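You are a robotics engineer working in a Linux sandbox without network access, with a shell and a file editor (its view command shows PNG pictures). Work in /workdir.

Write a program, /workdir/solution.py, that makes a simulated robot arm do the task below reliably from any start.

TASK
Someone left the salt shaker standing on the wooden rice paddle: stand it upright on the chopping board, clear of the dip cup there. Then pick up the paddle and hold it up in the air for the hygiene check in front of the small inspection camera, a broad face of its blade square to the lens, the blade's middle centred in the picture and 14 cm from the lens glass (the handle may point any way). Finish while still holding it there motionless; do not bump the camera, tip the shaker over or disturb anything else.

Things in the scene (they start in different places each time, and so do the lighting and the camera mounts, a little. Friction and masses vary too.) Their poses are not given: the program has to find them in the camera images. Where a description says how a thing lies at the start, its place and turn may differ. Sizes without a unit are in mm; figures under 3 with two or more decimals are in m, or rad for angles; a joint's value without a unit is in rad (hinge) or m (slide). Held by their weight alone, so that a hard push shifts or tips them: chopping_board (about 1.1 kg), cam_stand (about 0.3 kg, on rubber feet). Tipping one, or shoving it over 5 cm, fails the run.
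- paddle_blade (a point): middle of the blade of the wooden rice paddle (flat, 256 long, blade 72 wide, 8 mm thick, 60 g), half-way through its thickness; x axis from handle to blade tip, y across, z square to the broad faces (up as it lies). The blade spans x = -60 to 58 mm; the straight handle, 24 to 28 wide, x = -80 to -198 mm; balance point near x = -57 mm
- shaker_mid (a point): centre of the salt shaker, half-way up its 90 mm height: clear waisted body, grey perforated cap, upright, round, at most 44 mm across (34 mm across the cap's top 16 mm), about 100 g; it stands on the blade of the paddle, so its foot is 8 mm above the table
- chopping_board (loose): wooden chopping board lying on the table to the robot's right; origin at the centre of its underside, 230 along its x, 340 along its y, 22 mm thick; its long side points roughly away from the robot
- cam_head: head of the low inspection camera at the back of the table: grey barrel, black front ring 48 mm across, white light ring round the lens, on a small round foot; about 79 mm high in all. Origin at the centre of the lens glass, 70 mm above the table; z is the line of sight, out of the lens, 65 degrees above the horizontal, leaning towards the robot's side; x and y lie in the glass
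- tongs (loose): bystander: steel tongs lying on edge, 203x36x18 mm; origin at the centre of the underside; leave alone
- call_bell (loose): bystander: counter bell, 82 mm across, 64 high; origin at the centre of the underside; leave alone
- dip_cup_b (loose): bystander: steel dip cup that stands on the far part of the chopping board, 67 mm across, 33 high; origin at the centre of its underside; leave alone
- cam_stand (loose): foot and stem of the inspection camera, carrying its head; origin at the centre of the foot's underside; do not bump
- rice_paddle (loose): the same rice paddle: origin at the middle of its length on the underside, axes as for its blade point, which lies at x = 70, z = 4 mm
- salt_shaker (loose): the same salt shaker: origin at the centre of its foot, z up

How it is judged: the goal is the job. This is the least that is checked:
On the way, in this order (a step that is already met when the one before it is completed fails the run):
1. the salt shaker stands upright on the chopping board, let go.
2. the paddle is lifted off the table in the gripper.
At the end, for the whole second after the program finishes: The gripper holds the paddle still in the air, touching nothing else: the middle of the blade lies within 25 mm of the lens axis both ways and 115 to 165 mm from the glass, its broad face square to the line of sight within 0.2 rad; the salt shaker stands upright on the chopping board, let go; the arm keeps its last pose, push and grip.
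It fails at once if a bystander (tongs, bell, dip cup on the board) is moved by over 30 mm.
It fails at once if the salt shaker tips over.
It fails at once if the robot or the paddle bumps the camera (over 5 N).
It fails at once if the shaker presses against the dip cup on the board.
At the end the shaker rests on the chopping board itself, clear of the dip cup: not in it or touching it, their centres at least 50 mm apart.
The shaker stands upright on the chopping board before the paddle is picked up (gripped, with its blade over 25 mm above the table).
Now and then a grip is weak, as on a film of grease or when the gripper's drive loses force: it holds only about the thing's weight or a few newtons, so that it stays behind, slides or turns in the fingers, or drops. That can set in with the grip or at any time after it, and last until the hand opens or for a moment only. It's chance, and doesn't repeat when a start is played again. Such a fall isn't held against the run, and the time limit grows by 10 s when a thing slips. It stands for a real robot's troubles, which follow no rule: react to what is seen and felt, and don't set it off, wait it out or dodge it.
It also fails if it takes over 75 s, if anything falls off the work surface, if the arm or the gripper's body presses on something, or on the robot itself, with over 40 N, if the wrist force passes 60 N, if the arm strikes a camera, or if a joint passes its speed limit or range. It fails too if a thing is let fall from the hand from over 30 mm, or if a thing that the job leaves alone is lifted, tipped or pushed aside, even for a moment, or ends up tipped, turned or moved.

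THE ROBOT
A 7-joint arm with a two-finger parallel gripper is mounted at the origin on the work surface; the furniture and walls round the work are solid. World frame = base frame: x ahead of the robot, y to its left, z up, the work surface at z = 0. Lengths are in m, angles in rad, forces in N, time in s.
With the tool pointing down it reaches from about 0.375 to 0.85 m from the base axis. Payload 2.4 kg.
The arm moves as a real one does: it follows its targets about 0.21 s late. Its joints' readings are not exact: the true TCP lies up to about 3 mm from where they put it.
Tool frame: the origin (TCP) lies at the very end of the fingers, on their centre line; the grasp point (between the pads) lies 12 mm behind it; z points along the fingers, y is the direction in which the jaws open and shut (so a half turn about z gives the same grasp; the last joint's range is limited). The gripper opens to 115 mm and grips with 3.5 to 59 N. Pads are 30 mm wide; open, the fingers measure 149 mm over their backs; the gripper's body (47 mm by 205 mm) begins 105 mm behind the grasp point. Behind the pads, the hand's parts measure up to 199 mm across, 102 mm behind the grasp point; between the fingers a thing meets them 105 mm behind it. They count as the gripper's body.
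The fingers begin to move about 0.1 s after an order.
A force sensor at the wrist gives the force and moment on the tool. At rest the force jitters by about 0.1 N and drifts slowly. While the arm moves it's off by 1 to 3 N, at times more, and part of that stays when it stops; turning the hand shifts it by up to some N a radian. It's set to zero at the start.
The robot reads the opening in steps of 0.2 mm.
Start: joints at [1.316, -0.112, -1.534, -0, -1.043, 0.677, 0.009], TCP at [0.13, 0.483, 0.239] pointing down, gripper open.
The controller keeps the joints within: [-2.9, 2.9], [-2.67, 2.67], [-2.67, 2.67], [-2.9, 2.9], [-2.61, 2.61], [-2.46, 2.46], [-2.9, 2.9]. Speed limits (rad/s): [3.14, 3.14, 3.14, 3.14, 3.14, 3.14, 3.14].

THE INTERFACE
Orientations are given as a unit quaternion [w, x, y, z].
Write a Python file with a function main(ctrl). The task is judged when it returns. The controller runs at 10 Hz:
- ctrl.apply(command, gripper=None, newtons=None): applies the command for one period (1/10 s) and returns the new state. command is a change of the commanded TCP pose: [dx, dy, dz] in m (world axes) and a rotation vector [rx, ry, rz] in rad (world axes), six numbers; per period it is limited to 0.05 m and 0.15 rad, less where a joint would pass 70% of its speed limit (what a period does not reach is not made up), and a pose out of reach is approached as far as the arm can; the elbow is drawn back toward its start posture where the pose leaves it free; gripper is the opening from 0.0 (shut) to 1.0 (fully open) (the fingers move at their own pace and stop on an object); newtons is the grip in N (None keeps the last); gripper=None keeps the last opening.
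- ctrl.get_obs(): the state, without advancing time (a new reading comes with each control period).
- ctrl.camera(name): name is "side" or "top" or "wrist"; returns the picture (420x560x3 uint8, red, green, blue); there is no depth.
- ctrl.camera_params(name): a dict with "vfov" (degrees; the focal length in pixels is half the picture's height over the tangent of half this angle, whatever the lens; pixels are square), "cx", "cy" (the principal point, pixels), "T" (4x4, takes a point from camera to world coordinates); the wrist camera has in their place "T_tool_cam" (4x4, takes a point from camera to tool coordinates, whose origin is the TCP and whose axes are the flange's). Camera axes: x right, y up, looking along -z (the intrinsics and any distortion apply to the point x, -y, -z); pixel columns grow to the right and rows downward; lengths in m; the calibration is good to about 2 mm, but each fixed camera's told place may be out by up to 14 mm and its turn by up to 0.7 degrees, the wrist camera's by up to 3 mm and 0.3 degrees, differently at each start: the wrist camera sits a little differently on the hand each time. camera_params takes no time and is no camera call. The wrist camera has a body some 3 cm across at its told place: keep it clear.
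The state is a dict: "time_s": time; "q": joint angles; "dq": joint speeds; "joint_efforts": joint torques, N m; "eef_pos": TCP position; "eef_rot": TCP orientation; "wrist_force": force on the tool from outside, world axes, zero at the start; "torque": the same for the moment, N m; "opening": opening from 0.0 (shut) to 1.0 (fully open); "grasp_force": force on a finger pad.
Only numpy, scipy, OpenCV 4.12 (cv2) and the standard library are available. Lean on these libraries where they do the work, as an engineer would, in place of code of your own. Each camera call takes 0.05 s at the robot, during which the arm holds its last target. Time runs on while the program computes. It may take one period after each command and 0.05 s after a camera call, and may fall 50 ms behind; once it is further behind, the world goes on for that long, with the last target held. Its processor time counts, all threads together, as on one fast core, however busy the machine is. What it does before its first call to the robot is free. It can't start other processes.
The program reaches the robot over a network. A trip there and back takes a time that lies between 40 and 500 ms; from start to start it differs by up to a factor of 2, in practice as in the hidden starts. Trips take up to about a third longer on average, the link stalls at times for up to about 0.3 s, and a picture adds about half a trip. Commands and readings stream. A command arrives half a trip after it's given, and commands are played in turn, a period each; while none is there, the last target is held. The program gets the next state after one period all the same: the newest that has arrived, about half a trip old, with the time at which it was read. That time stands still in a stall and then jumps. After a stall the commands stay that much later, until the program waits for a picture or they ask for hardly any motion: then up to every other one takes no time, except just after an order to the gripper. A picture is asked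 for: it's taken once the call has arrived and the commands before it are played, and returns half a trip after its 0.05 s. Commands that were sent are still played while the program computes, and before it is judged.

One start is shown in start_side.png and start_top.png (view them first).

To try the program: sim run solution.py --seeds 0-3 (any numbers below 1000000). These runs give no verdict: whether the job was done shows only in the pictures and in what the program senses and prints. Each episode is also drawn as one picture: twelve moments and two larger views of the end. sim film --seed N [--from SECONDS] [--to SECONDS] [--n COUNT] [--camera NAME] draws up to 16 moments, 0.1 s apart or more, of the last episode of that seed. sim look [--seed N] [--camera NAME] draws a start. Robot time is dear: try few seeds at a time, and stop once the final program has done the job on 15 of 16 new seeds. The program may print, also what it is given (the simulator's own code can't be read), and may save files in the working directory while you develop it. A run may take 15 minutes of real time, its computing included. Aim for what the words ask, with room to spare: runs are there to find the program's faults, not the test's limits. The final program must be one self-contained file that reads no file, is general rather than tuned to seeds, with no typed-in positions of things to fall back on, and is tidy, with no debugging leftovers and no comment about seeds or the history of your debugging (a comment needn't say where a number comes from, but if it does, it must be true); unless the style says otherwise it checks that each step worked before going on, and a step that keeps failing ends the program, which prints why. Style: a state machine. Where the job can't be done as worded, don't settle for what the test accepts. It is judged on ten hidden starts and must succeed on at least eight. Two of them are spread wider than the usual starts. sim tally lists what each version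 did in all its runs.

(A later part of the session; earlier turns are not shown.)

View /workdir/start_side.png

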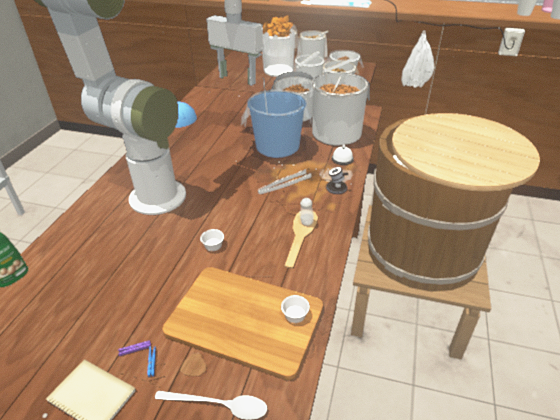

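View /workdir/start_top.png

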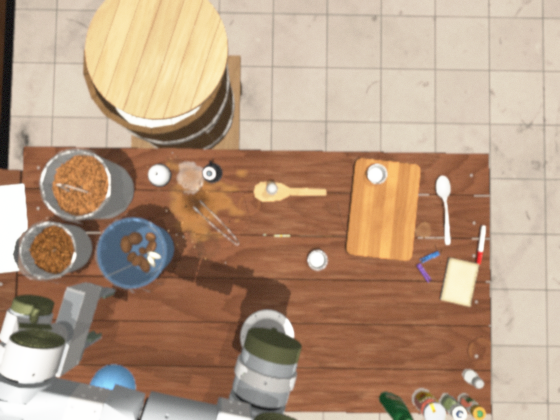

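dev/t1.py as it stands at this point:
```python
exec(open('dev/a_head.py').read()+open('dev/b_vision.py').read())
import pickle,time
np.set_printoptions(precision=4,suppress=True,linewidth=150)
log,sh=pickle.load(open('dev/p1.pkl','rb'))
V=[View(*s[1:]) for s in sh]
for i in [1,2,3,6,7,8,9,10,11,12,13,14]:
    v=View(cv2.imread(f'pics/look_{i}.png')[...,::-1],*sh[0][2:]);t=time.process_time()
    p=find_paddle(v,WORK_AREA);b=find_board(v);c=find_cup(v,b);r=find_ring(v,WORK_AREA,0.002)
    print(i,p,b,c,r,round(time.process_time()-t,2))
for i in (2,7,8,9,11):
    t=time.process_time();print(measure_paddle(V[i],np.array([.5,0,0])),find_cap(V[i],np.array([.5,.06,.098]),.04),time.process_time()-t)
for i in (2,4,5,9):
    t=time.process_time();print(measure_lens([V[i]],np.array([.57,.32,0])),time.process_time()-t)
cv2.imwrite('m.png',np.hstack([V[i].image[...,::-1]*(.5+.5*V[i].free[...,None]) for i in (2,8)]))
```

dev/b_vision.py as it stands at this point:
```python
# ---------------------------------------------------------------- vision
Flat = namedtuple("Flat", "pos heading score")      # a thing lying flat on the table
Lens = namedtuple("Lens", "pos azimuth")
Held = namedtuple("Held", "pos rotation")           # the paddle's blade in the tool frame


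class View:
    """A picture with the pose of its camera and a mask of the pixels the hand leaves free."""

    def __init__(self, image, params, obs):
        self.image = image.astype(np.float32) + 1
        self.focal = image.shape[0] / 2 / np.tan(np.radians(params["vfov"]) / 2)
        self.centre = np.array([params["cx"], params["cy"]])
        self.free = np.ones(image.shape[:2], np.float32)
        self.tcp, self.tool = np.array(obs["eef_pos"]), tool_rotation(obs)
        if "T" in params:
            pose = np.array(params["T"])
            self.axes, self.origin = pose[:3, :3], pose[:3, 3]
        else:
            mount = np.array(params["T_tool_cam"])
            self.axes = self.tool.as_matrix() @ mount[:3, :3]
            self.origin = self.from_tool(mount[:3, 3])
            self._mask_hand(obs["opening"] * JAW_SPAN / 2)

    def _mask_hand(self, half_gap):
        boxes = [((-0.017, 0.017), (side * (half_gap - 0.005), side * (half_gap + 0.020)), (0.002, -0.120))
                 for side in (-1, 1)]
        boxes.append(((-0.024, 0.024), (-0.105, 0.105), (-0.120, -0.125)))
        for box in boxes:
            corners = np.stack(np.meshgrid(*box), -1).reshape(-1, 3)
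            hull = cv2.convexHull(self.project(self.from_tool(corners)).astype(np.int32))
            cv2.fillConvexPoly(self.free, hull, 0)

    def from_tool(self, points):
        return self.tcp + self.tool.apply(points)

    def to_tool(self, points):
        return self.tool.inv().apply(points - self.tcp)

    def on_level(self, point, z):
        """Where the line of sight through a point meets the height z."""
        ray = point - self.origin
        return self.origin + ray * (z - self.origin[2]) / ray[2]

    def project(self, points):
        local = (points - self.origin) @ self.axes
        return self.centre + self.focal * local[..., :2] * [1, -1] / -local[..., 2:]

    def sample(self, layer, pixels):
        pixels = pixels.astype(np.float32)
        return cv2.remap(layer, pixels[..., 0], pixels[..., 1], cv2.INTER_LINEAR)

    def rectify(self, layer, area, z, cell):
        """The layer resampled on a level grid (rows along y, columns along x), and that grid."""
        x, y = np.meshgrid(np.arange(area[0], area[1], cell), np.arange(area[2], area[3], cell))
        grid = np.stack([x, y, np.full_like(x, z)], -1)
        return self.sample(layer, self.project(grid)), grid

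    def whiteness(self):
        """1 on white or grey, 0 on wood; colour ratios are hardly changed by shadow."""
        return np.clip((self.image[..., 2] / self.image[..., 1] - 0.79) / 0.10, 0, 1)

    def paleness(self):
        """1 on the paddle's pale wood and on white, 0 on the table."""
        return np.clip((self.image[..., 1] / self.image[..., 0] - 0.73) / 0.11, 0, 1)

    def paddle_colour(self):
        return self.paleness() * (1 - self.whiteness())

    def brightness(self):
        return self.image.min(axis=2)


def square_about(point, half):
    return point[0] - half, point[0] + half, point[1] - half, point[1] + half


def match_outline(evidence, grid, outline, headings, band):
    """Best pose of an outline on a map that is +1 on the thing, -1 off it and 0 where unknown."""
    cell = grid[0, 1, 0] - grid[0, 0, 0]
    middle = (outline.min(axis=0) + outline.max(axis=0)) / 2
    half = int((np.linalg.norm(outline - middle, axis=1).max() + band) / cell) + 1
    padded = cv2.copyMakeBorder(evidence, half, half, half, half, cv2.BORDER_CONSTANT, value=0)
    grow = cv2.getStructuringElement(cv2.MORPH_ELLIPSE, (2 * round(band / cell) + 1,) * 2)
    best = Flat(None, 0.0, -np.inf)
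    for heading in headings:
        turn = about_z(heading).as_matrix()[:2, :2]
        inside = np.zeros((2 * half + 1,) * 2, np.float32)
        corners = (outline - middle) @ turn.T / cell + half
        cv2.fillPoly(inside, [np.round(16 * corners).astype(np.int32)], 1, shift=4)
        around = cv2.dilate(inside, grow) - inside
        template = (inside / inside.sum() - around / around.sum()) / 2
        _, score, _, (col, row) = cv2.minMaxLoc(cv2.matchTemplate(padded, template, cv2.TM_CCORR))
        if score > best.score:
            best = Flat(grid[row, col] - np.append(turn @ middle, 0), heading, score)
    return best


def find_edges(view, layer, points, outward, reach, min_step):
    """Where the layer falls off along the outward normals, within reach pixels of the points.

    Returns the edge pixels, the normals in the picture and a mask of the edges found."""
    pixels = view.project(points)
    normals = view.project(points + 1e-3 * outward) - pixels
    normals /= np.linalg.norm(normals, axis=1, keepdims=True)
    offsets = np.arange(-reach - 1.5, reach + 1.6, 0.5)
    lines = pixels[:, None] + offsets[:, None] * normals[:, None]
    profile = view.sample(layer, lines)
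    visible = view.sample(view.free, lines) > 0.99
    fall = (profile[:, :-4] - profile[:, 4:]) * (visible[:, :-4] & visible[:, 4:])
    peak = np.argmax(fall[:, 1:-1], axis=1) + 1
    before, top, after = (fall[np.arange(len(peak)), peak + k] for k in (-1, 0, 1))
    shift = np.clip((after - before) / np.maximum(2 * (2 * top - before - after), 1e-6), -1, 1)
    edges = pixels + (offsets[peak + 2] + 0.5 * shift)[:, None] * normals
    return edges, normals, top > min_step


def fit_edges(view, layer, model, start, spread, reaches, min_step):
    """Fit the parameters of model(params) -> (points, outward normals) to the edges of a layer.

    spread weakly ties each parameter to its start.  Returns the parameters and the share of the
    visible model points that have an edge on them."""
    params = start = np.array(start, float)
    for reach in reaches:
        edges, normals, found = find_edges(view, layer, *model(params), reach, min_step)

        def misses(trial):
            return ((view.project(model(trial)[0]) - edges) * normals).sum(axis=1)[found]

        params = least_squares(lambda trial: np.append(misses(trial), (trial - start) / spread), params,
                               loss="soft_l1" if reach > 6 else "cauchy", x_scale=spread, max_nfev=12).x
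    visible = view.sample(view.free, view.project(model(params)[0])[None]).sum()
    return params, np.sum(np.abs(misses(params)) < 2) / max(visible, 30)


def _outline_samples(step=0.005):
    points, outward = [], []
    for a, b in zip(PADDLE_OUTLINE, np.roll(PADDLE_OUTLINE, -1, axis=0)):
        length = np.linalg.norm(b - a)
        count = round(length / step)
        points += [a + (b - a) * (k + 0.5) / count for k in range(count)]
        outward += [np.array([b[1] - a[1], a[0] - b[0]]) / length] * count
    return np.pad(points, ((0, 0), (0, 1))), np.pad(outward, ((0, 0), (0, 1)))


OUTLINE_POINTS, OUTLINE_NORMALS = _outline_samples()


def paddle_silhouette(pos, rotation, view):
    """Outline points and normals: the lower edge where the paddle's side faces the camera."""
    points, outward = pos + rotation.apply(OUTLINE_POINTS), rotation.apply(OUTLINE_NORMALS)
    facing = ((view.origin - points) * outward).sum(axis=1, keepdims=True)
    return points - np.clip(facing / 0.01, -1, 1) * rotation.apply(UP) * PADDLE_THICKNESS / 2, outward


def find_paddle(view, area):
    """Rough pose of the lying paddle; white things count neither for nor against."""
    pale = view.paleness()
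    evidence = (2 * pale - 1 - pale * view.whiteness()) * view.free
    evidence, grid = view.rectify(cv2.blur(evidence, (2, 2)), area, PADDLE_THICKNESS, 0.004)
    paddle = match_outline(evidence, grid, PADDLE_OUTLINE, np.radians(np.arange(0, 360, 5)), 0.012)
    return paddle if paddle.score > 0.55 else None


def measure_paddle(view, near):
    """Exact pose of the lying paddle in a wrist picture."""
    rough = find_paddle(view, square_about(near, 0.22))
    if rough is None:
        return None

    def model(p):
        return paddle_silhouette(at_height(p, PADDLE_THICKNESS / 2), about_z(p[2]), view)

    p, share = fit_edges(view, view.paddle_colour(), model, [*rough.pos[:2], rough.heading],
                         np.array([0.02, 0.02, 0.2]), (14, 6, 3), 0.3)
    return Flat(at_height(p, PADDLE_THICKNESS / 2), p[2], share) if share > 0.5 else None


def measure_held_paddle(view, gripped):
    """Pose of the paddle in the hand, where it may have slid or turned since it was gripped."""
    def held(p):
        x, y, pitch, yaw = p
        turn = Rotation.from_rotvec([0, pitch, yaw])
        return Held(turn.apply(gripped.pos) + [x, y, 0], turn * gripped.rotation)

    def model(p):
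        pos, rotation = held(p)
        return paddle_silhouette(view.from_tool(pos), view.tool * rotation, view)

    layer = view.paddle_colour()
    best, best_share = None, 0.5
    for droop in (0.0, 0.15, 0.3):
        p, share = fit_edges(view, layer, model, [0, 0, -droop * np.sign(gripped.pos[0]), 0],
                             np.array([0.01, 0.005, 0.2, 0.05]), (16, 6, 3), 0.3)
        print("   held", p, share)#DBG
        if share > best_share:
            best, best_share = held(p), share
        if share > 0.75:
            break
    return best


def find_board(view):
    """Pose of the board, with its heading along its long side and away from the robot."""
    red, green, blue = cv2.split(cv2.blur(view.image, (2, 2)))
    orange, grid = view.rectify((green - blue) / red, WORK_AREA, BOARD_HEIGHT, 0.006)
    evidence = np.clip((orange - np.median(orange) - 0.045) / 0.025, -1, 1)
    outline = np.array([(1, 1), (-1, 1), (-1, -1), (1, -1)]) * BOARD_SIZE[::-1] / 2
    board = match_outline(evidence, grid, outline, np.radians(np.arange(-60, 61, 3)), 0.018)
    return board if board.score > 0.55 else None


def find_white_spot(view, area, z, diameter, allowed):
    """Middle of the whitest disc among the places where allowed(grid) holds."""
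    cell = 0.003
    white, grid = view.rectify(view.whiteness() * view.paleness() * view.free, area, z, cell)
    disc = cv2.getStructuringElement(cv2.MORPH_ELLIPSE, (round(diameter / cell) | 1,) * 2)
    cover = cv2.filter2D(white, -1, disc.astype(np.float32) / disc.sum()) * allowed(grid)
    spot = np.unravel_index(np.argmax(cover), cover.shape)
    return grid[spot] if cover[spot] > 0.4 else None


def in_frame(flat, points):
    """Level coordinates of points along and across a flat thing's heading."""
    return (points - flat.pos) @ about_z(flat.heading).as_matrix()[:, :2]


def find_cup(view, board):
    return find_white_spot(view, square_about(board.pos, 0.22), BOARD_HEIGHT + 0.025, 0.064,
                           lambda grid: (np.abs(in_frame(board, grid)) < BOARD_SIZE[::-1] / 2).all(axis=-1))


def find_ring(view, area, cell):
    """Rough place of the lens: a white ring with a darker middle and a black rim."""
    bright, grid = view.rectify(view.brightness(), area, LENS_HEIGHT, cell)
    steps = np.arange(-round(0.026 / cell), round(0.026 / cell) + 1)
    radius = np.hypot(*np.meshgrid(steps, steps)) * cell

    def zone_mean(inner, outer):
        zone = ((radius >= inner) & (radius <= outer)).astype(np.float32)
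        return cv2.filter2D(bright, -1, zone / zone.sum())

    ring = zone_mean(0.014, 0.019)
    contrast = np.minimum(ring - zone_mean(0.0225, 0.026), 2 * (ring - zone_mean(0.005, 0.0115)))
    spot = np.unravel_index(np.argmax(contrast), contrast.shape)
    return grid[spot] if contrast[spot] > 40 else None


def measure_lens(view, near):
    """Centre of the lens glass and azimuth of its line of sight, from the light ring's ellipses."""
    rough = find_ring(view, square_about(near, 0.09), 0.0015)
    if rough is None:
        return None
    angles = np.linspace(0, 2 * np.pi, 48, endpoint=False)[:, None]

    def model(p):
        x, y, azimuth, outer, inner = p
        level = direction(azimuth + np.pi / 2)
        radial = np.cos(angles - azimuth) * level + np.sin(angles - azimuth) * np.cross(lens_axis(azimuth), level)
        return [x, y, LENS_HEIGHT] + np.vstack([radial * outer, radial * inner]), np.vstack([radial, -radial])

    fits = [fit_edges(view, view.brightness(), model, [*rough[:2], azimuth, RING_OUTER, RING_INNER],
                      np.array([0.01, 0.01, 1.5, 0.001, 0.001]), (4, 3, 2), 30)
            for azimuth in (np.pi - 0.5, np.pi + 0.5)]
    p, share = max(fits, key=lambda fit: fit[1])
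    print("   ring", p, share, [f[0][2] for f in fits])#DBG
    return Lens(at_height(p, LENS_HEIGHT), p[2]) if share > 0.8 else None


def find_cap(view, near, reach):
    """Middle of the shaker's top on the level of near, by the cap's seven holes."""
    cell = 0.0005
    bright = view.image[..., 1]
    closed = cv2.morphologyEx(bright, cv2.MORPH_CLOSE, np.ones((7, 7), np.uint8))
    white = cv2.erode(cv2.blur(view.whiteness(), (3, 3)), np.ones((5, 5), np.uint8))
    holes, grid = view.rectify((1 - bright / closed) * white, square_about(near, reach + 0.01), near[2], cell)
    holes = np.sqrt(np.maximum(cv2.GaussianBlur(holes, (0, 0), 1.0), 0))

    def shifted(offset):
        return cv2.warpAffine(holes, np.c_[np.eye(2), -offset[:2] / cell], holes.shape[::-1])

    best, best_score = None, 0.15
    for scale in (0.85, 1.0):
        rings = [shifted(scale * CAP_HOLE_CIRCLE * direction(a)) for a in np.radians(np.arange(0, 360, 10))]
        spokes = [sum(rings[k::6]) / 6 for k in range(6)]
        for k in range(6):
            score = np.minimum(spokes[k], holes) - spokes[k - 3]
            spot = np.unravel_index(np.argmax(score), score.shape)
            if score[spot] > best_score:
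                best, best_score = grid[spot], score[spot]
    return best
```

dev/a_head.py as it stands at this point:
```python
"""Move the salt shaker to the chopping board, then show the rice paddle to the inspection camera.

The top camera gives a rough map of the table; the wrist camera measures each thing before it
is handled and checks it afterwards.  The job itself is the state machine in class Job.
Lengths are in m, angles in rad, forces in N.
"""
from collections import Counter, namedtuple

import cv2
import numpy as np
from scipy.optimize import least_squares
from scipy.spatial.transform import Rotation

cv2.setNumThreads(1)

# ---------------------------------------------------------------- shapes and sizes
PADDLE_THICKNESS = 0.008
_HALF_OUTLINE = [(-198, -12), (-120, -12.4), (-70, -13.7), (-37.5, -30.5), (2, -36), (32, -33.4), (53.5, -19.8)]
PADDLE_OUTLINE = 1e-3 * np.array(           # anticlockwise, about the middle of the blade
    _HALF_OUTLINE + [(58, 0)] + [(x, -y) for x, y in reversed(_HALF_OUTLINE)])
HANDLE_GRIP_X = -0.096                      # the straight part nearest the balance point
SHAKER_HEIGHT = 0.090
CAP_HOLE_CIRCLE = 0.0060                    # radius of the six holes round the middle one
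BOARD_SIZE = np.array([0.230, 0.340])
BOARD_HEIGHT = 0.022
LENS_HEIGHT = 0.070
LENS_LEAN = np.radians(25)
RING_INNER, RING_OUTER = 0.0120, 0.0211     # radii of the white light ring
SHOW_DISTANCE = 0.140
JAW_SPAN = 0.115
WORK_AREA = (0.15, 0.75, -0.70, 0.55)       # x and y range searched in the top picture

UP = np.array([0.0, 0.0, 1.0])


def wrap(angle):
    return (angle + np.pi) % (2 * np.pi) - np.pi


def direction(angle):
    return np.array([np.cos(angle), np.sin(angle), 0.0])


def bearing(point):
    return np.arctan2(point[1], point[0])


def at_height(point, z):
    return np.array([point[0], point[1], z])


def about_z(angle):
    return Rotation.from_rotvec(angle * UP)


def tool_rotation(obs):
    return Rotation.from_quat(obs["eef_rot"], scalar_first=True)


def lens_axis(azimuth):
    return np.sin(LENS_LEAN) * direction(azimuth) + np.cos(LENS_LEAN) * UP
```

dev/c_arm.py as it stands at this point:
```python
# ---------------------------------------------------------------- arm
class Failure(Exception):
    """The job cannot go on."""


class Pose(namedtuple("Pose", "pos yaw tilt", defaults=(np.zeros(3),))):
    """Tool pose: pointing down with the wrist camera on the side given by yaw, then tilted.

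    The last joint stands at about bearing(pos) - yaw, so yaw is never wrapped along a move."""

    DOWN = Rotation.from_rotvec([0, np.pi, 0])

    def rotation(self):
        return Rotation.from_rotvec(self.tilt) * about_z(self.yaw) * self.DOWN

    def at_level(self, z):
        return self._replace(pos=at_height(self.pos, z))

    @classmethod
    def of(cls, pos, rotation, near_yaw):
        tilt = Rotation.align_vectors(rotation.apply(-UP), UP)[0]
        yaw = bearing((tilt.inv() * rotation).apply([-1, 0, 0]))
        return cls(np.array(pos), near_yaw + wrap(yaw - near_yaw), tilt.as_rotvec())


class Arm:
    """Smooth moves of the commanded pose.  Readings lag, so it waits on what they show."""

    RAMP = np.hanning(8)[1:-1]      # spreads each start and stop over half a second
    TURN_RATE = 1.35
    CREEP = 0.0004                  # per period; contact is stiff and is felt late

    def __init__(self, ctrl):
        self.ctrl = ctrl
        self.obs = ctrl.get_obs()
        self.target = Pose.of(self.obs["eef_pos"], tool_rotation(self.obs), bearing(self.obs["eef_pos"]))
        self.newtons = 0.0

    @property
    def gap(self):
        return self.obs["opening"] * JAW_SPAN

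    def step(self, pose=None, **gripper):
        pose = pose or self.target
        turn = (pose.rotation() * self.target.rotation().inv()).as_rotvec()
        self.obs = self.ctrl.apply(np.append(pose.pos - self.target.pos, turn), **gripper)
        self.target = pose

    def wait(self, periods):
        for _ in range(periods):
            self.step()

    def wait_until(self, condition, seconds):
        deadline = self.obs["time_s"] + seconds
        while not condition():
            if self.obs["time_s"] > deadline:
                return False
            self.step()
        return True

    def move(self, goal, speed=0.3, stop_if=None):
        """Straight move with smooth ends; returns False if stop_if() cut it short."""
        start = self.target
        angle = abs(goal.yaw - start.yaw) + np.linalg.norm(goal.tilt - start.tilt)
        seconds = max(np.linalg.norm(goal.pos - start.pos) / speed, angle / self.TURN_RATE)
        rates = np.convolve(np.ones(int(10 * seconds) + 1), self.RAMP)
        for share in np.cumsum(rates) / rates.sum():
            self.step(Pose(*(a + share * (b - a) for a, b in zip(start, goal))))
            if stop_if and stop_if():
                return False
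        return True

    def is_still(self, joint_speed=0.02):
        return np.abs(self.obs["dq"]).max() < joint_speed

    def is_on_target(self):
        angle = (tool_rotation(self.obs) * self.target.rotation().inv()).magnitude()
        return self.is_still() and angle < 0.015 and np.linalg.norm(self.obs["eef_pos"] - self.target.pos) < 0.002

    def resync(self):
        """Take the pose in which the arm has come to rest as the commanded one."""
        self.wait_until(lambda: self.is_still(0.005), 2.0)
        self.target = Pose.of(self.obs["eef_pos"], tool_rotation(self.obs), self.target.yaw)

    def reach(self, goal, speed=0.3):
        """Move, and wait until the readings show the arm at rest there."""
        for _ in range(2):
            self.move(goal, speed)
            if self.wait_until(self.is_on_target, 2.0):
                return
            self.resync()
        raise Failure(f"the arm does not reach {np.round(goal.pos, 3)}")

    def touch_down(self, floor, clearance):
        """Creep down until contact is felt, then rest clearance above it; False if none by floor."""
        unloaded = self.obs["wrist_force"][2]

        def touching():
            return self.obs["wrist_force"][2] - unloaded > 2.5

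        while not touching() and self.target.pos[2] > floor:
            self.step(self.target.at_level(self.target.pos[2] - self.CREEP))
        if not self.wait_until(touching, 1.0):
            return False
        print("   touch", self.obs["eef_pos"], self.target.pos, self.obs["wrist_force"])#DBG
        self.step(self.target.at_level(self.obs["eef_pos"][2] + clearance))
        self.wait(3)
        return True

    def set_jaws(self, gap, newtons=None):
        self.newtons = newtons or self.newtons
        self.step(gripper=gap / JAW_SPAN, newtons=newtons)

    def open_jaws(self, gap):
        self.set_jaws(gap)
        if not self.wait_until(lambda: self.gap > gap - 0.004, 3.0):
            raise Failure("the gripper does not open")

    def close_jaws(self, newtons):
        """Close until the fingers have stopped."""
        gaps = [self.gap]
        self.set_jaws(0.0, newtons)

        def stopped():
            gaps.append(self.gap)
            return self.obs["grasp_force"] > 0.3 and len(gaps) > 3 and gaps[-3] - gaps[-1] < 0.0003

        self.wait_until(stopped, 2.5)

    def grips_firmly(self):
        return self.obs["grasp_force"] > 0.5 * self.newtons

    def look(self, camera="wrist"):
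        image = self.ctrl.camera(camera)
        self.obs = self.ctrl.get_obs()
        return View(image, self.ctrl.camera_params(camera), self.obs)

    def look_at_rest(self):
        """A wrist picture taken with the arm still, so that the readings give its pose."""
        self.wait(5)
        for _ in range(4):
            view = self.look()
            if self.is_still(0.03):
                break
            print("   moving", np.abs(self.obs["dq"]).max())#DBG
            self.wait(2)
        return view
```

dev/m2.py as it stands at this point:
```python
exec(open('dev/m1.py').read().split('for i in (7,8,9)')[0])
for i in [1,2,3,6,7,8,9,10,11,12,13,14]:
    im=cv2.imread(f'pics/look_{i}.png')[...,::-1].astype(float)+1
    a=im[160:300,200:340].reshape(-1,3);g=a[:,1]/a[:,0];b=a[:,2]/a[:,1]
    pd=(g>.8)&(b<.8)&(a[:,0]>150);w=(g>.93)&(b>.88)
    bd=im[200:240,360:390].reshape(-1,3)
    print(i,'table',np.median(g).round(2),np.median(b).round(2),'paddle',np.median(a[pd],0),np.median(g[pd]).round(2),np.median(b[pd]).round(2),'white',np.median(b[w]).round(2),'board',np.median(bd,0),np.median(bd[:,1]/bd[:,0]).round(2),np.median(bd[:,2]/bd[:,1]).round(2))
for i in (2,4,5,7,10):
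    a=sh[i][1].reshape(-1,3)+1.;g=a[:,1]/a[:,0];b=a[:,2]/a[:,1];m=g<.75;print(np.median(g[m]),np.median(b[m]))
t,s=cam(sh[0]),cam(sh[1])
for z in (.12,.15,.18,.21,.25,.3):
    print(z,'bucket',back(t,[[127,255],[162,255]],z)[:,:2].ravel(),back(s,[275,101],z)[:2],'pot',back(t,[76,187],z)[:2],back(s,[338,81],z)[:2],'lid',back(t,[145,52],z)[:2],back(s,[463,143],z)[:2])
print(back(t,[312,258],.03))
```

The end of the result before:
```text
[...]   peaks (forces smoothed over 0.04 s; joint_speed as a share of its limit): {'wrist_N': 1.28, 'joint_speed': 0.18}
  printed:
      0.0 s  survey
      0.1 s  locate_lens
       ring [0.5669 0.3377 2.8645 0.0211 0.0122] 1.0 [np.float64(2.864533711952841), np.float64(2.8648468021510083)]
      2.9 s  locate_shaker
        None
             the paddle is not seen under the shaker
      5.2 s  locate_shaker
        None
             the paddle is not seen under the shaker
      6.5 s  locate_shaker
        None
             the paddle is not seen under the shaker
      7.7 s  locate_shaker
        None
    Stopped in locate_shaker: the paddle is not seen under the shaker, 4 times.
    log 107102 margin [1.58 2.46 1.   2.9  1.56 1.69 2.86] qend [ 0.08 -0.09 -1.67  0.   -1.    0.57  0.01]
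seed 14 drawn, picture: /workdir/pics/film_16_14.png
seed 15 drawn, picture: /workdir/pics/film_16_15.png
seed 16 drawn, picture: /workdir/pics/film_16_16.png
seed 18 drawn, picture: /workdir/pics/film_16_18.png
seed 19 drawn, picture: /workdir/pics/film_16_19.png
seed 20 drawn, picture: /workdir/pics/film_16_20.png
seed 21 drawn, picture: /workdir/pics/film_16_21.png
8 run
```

```bash
cd /workdir; sim look --seed 17 --camera top; sed -n '/^seed 19/,/^seed 21/p' out.txt | grep -E "gap|Flat|touch|seed| s  "; cat > dev/t3.py <<'E'
exec(open('dev/a_head.py').read()+open('dev/b_vision.py').read())
import pickle,time,glob,os
np.set_printoptions(precision=4,suppress=True,linewidth=150)
rows=[]
for k in ('545764','107102'):
    sh=pickle.load(open(f'dev/log_{k}.pkl','rb'))[1]
    t,v=View(*sh[0][1:]),View(*sh[2][1:]);print(find_paddle(t,WORK_AREA))
    g=lambda x:np.repeat(x[...,None]*255,3,2)
    rows.append(np.hstack([t.image[...,::-1],v.image[...,::-1],g(v.paddle_colour())]))
im=cv2.imread(max(glob.glob('pics/look_*'),key=os.path.getmtime));t=View(im[...,::-1],*sh[0][2:])
rows.append(np.hstack([im,g(t.paleness()),g(t.whiteness())]))
cv2.imwrite('m.png',np.clip(np.vstack(rows),0,255).astype(np.uint8))
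E
python3 dev/t3.py
```

View /workdir/m.png

```text
picture: /workdir/pics/look_15.png
seed 19: ran (57.74 s, 0.39 s of it while the program computed)
      0.0 s  survey
        Flat(pos=array([ 0.4485, -0.1015,  0.008 ]), heading=np.float64(3.9269908169872414), score=0.7389761805534363) Flat(pos=array([ 0.432, -0.382,  0.022]), heading=np.float64(0.0), score=0.8839218616485596) [0.552 0.16  0.07 ] [ 0.554 -0.401  0.047]
      0.2 s  locate_lens
      3.3 s  locate_shaker
        Flat(pos=array([ 0.4408, -0.1136,  0.004 ]), heading=np.float64(3.9026897719249494), score=np.float64(0.9658119658119658))
      5.5 s  grip_shaker
        gap 0.04112157474852583 24.999961708963383
      9.0 s  carry_shaker
     13.5 s  set_shaker_down
       touch [ 0.4146 -0.3943  0.0418] [ 0.4143 -0.3941  0.0398] [-0.3393  0.0792  1.763 ]
     16.7 s  release_shaker
     18.3 s  locate_shaker
     20.0 s  locate_paddle
        Flat(pos=array([ 0.4411, -0.1177,  0.004 ]), heading=np.float64(3.9008010044512376), score=np.float64(1.0))
     22.6 s  grip_paddle
       touch [ 0.5109 -0.0519  0.0015] [ 0.5107 -0.0516  0.0002] [-0.8593 -0.4009  2.2328]
        gap 0.02595378078390565 45.02385238705301 [ 1.0614 -1.6269  0.7254]
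     27.2 s  lift_paddle
        gap 0.0005055931321540062 0.0
     28.7 s  lay_paddle_down
     28.7 s  search_paddle
     32.7 s  locate_paddle
        Flat(pos=array([ 0.4424, -0.1206,  0.004 ]), heading=np.float64(3.927959944968381), score=np.float64(1.0))
     35.7 s  grip_paddle
       touch [ 0.5104 -0.0528  0.0015] [ 0.5102 -0.0527  0.0002] [-0.939  -0.457   2.3881]
        gap 0.026290842872008325 15.933584065233534 [-0.9383 -0.8113  4.8802]
     40.2 s  release_paddle
     42.1 s  locate_paddle
        Flat(pos=array([ 0.4419, -0.1234,  0.004 ]), heading=np.float64(3.9190347101992895), score=np.float64(1.0))
     43.5 s  grip_paddle
       touch [ 0.5107 -0.0563  0.0015] [ 0.5103 -0.0561 -0.0002] [-1.2629 -0.1888  5.3065]
        gap 0.02595378078390565 45.007533856437476 [ 1.4058 -1.3368  0.9071]
     48.2 s  lift_paddle
        gap 0.02595378078390565 44.916623150033956
     50.6 s  show_paddle
     54.2 s  check_paddle
        gap 0.02595378078390565 44.923769185675155
        gap 0.02595378078390565 44.92267206280303
seed 20: ran (42.12 s, 0.47 s of it while the program computed)
      0.0 s  survey
        Flat(pos=array([ 0.4298, -0.1053,  0.008 ]), heading=np.float64(4.101523742186674), score=0.6029515266418457) Flat(pos=array([ 0.384, -0.37 ,  0.022]), heading=np.float64(0.05235987755982989), score=0.8392711877822876) [0.588 0.16  0.07 ] [ 0.515 -0.386  0.047]
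      0.1 s  locate_lens
      3.4 s  locate_shaker
        Flat(pos=array([ 0.4398, -0.093 ,  0.004 ]), heading=np.float64(4.135908011943713), score=np.float64(0.8974358974358975))
      5.6 s  grip_shaker
        gap 0.04129010579257717 4.004097350007214
      9.1 s  release_shaker
     10.7 s  locate_shaker
        Flat(pos=array([ 0.44  , -0.0929,  0.004 ]), heading=np.float64(4.1363842386654595), score=np.float64(0.8888888888888888))
     12.1 s  grip_shaker
        gap 0.0409530437044745 25.000142116550705
     15.5 s  carry_shaker
     20.0 s  set_shaker_down
       touch [ 0.3944 -0.3582  0.0416] [ 0.394  -0.3577  0.0402] [ 1.4863 -0.967   1.1039]
     22.9 s  release_shaker
     24.4 s  locate_shaker
     26.0 s  locate_paddle
        Flat(pos=array([ 0.4414, -0.0945,  0.004 ]), heading=np.float64(4.133993307189998), score=np.float64(0.9572649572649573))
     28.4 s  grip_paddle
       touch [ 0.4944 -0.0145  0.0015] [ 0.4938 -0.0141  0.0002] [-0.4334 -3.2093  4.4246]
        gap 0.02595378078390565 45.10627101656706 [ 1.8979 -4.1309  2.0445]
     32.9 s  lift_paddle
        gap 0.02595378078390565 44.95073364744178
     35.5 s  show_paddle
     39.0 s  check_paddle
        gap 0.02595378078390565 44.95173586219674
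        gap 0.02595378078390565 44.950596076956415
seed 21: ran (10.63 s, 0.15 s of it while the program computed)
seed 19 drawn, picture: /workdir/pics/film_16_19.png
seed 20 drawn, picture: /workdir/pics/film_16_20.png
seed 21 drawn, picture: /workdir/pics/film_16_21.png
Flat(pos=array([0.4902, 0.1133, 0.008 ]), heading=np.float64(0.9599310885968813), score=0.7057009935379028)
Flat(pos=array([0.527 , 0.0376, 0.008 ]), heading=np.float64(0.8726646259971648), score=0.7204807996749878)
```

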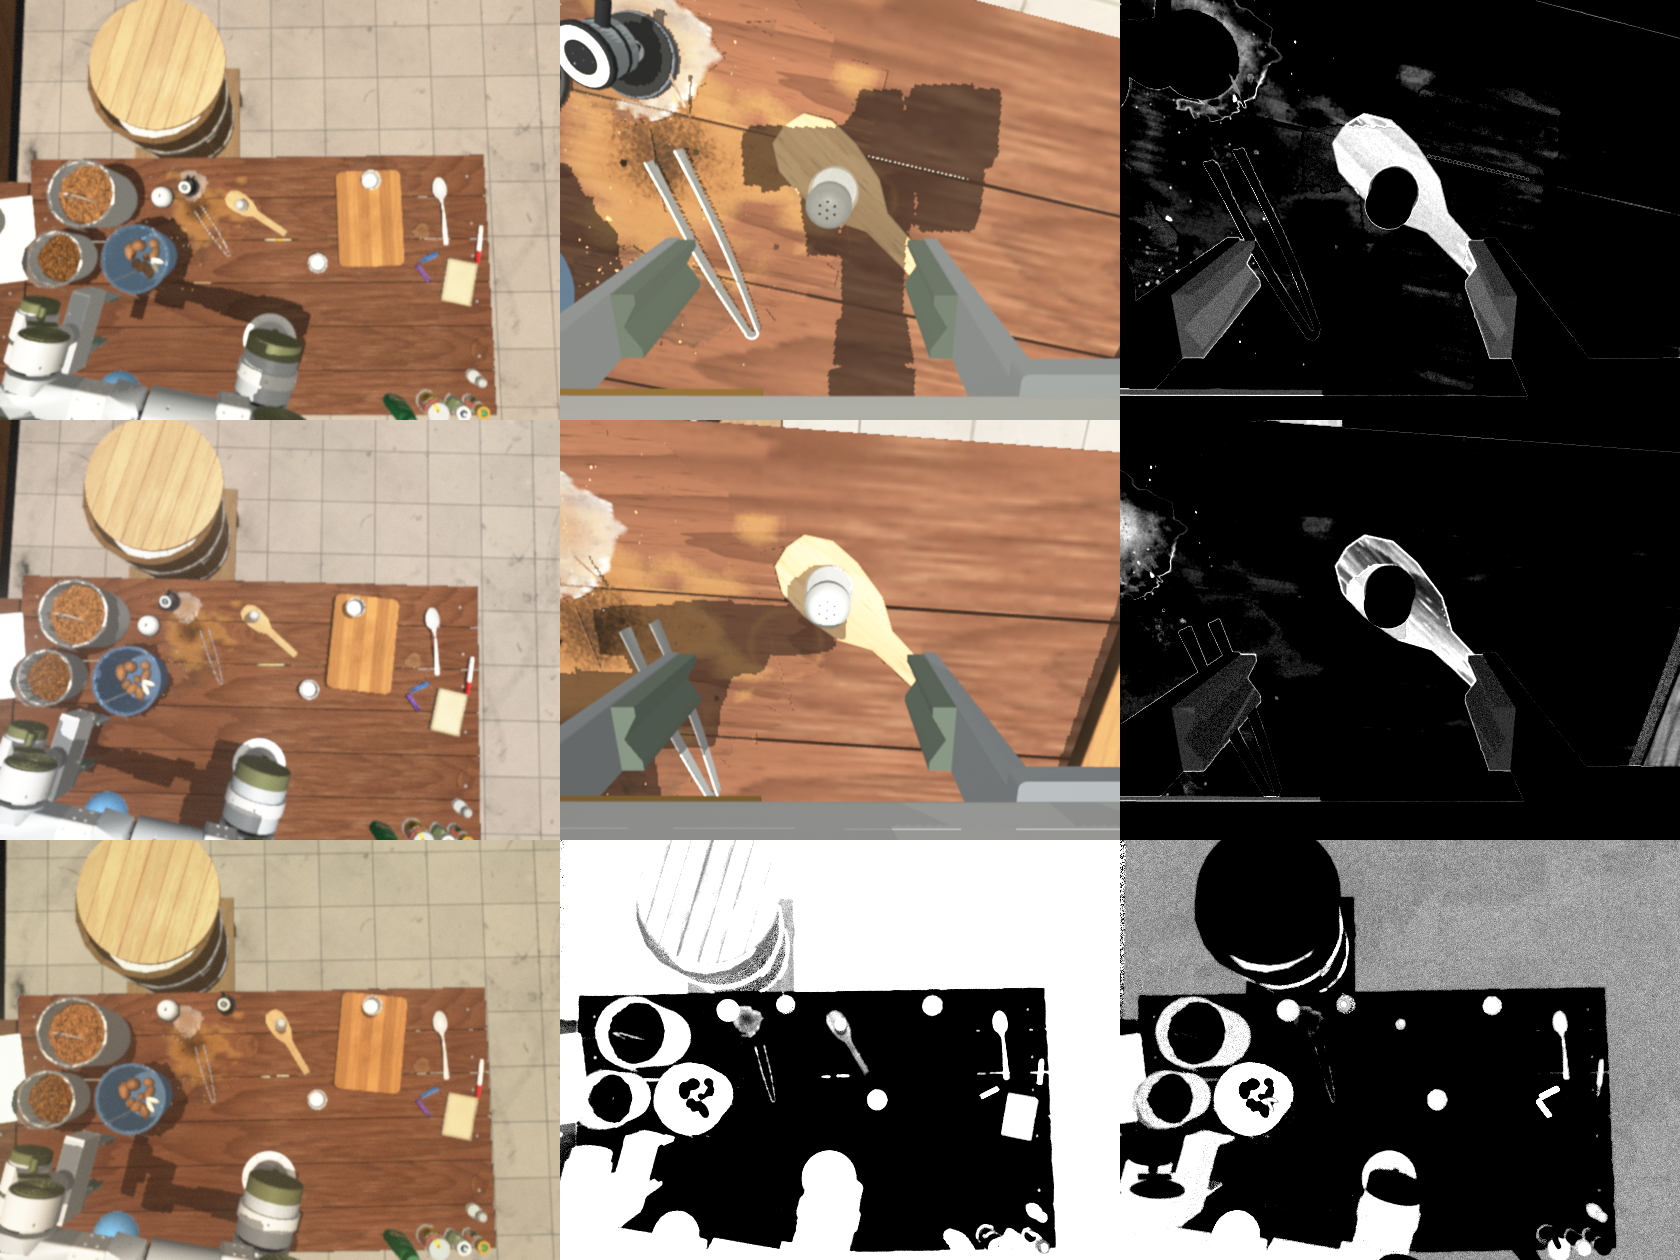

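```bash
cd /workdir; for s in $(seq 22 51); do sim look --seed $s --camera top >/dev/null; done; python3 - <<'E'
s=open('dev/b_vision.py').read()
s=s.replace('''class View:
    """A picture with the pose of its camera and a mask of the pixels the hand leaves free."""

    def __init__(self, image, params, obs):
        self.image = image.astype(np.float32) + 1
''','''def white_balance(image):
    """Colour gains that undo the light's tint, from a picture that shows much of the table."""
    red, green, blue = (image[::4, ::4].reshape(-1, 3) + 1.0).T
    wood = (green < 0.78 * red) & (red > 60)
    return np.float32([np.median((green / red)[wood]) / TABLE_GREEN_RED, 1,
                       TABLE_BLUE_GREEN / np.median((blue / green)[wood])])


class View:
    """A picture with the pose of its camera and a mask of the pixels the hand leaves free."""

    def __init__(self, image, params, obs, gains):
        self.image = (image.astype(np.float32) + 1) * gains
''')
s=s.replace("- 0.79) / 0.10","- 0.83) / 0.08").replace("- 0.73) / 0.11","- 0.74) / 0.11")
s=s.replace('''def match_outline(evidence, grid, outline, headings, band):
    """Best pose of an outline on a map that is +1 on the thing, -1 off it and 0 where unknown."""''','''def match_outline(evidence, known, grid, outline, headings, band):
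    """Best pose of an outline on a map that is +1 on the thing and -1 off it, where it is known."""''')
s=s.replace('''    padded = cv2.copyMakeBorder(evidence, half, half, half, half, cv2.BORDER_CONSTANT, value=0)
''','''    evidence, known = np.pad(evidence * known, half), np.pad(known, half)
''')
s=s.replace('''        _, score, _, (col, row) = cv2.minMaxLoc(cv2.matchTemplate(padded, template, cv2.TM_CCORR))
''','''        seen = cv2.matchTemplate(known, np.abs(template), cv2.TM_CCORR)
        scores = cv2.matchTemplate(evidence, template, cv2.TM_CCORR) / np.maximum(seen, 0.65)
        _, score, _, (col, row) = cv2.minMaxLoc(scores)
''')
a=s.index("def find_paddle");b=s.index("def measure_paddle")
s=s[:a]+'''def find_paddle(view, area):
    """Rough pose of the lying paddle; white things count neither for nor against."""
    evidence, grid = view.rectify(cv2.blur(2 * view.paddle_colour() - 1, (2, 2)), area, PADDLE_THICKNESS, 0.004)
    known = view.sample(view.free * (1 - view.paleness() * view.whiteness()), view.project(grid))
    paddle = match_outline(evidence, known, grid, PADDLE_OUTLINE, np.radians(np.arange(0, 360, 6)), 0.012)
    print("   match %.2f" % paddle.score)#DBG
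    return paddle if paddle.score > 0.55 else None


'''+s[b:]
s=s.replace("board = match_outline(evidence, grid, outline, np.radians(np.arange(-60, 61, 3)), 0.018)","board = match_outline(evidence, np.ones_like(evidence), grid, outline, np.radians(np.arange(-60, 61, 3)), 0.018)")
open('dev/b_vision.py','w').write(s)
s=open('dev/a_head.py').read()
s=s.replace("WORK_AREA =","TABLE_GREEN_RED, TABLE_BLUE_GREEN = 0.68, 0.72      # colour ratios of its wood in neutral light\nWORK_AREA =")
open('dev/a_head.py','w').write(s)
s=open('dev/c_arm.py').read()
s=s.replace("        self.newtons = 0.0\n","        self.newtons = 0.0\n        self.gains = {}\n")
s=s.replace("        return View(image, self.ctrl.camera_params(camera), self.obs)","""        if camera not in self.gains:
            self.gains[camera] = white_balance(image)
        return View(image, self.ctrl.camera_params(camera), self.obs, self.gains[camera])""")
open('dev/c_arm.py','w').write(s)
E
cat > dev/t4.py <<'E'
exec(open('dev/a_head.py').read()+open('dev/b_vision.py').read())
import pickle,time,glob,os
np.set_printoptions(precision=2,suppress=True,linewidth=150)
sh=pickle.load(open(f'dev/log_545764.pkl','rb'))[1];out=[]
for i in [1,2,3]+list(range(6,46)):
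    im=cv2.imread(f'pics/look_{i}.png');g=white_balance(im[...,::-1]);v=View(im[...,::-1],*sh[0][2:],g);t=time.process_time()
    p=find_paddle(v,WORK_AREA);b=find_board(v);c=find_cup(v,b);r=find_ring(v,WORK_AREA,0.002)
    print(i,g,round(b.score,2),c is not None,r is not None,round(time.process_time()-t,2),end='')
    P=lambda x:np.round(v.project(x)).astype(np.int32)
    if p: cv2.polylines(im,[P(p.pos+about_z(p.heading).apply(np.pad(PADDLE_OUTLINE,((0,0),(0,1)))))],1,(255,0,0))
    cv2.polylines(im,[P(b.pos+about_z(b.heading).apply(np.array([(1,1,0),(-1,1,0),(-1,-1,0),(1,-1,0)])*[.17,.115,0]))],1,(255,0,0))
    for x in (c,r):
        if x is not None:cv2.circle(im,tuple(P(x).tolist()),11,(0,255,0))
    out.append(im[125:295,130:450])
cv2.imwrite('m.png',np.vstack([np.hstack(out[i:i+6]) for i in range(1,43,6)]))
E
python3 dev/t4.py
```

View /workdir/m.png

```text
   match 0.76
1 [0.95 1.   1.07] 0.85 True True 0.25   match 0.78
2 [0.96 1.   1.05] 0.87 True True 0.22   match 0.79
3 [0.98 1.   1.  ] 0.88 True True 0.23   match 0.79
6 [0.96 1.   1.05] 0.87 True True 0.28   match 0.81
7 [0.93 1.   1.07] 0.89 True True 0.33   match 0.78
8 [0.97 1.   1.01] 0.87 True True 0.35   match 0.77
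9 [0.96 1.   1.04] 0.87 True True 0.3   match 0.80
10 [0.92 1.   1.1 ] 0.89 True True 0.21   match 0.75
11 [0.96 1.   1.06] 0.88 True True 0.3   match 0.74
12 [0.97 1.   1.02] 0.87 True True 0.31   match 0.78
13 [0.97 1.   1.03] 0.86 True True 0.33   match 0.72
14 [0.97 1.   1.04] 0.88 True True 0.31   match 0.74
15 [0.94 1.   1.07] 0.85 True True 0.34   match 0.75
16 [0.94 1.   1.05] 0.87 True True 0.31   match 0.73
17 [0.95 1.   1.06] 0.88 True True 0.32   match 0.76
18 [0.95 1.   1.04] 0.85 True True 0.35   match 0.65
19 [0.99 1.   1.01] 0.87 True True 0.32   match 0.74
20 [0.99 1.   1.  ] 0.88 True True 0.31   match 0.78
21 [0.97 1.   1.05] 0.88 True True 0.33   match 0.76
22 [0.98 1.   1.01] 0.9 True True 0.32   match 0.77
23 [0.95 1.   1.05] 0.87 True True 0.33   match 0.68
24 [0.99 1.   1.  ] 0.87 True True 0.32   match 0.80
25 [0.96 1.   1.06] 0.87 True True 0.34   match 0.76
26 [0.98 1.   1.02] 0.88 True True 0.35   match 0.78
27 [0.98 1.   1.01] 0.88 True True 0.32   match 0.73
28 [0.97 1.   1.03] 0.87 True True 0.33   match 0.76
29 [0.99 1.   1.02] 0.88 True True 0.35   match 0.76
30 [0.95 1.   1.06] 0.88 True True 0.36   match 0.79
31 [0.97 1.   1.06] 0.88 True True 0.32   match 0.76
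32 [0.97 1.   1.02] 0.86 True True 0.37   match 0.80
33 [0.95 1.   1.04] 0.88 True True 0.35   match 0.74
34 [0.99 1.   1.01] 0.85 True True 0.35   match 0.74
35 [0.98 1.   1.01] 0.88 True True 0.35   match 0.77
36 [1. 1. 1.] 0.85 True True 0.31   match 0.83
37 [0.92 1.   1.09] 0.87 True True 0.31   match 0.77
38 [0.95 1.   1.05] 0.87 True True 0.36   match 0.72
39 [0.97 1.   1.05] 0.85 True True 0.33   match 0.77
40 [0.95 1.   1.06] 0.86 True True 0.32   match 0.79
41 [0.97 1.   1.02] 0.84 True True 0.32   match 0.81
42 [0.92 1.   1.09] 0.89 True True 0.34   match 0.72
43 [1. 1. 1.] 0.86 True True 0.33   match 0.77
44 [0.96 1.   1.02] 0.86 True True 0.32   match 0.74
45 [0.94 1.   1.08] 0.87 True True 0.35
```

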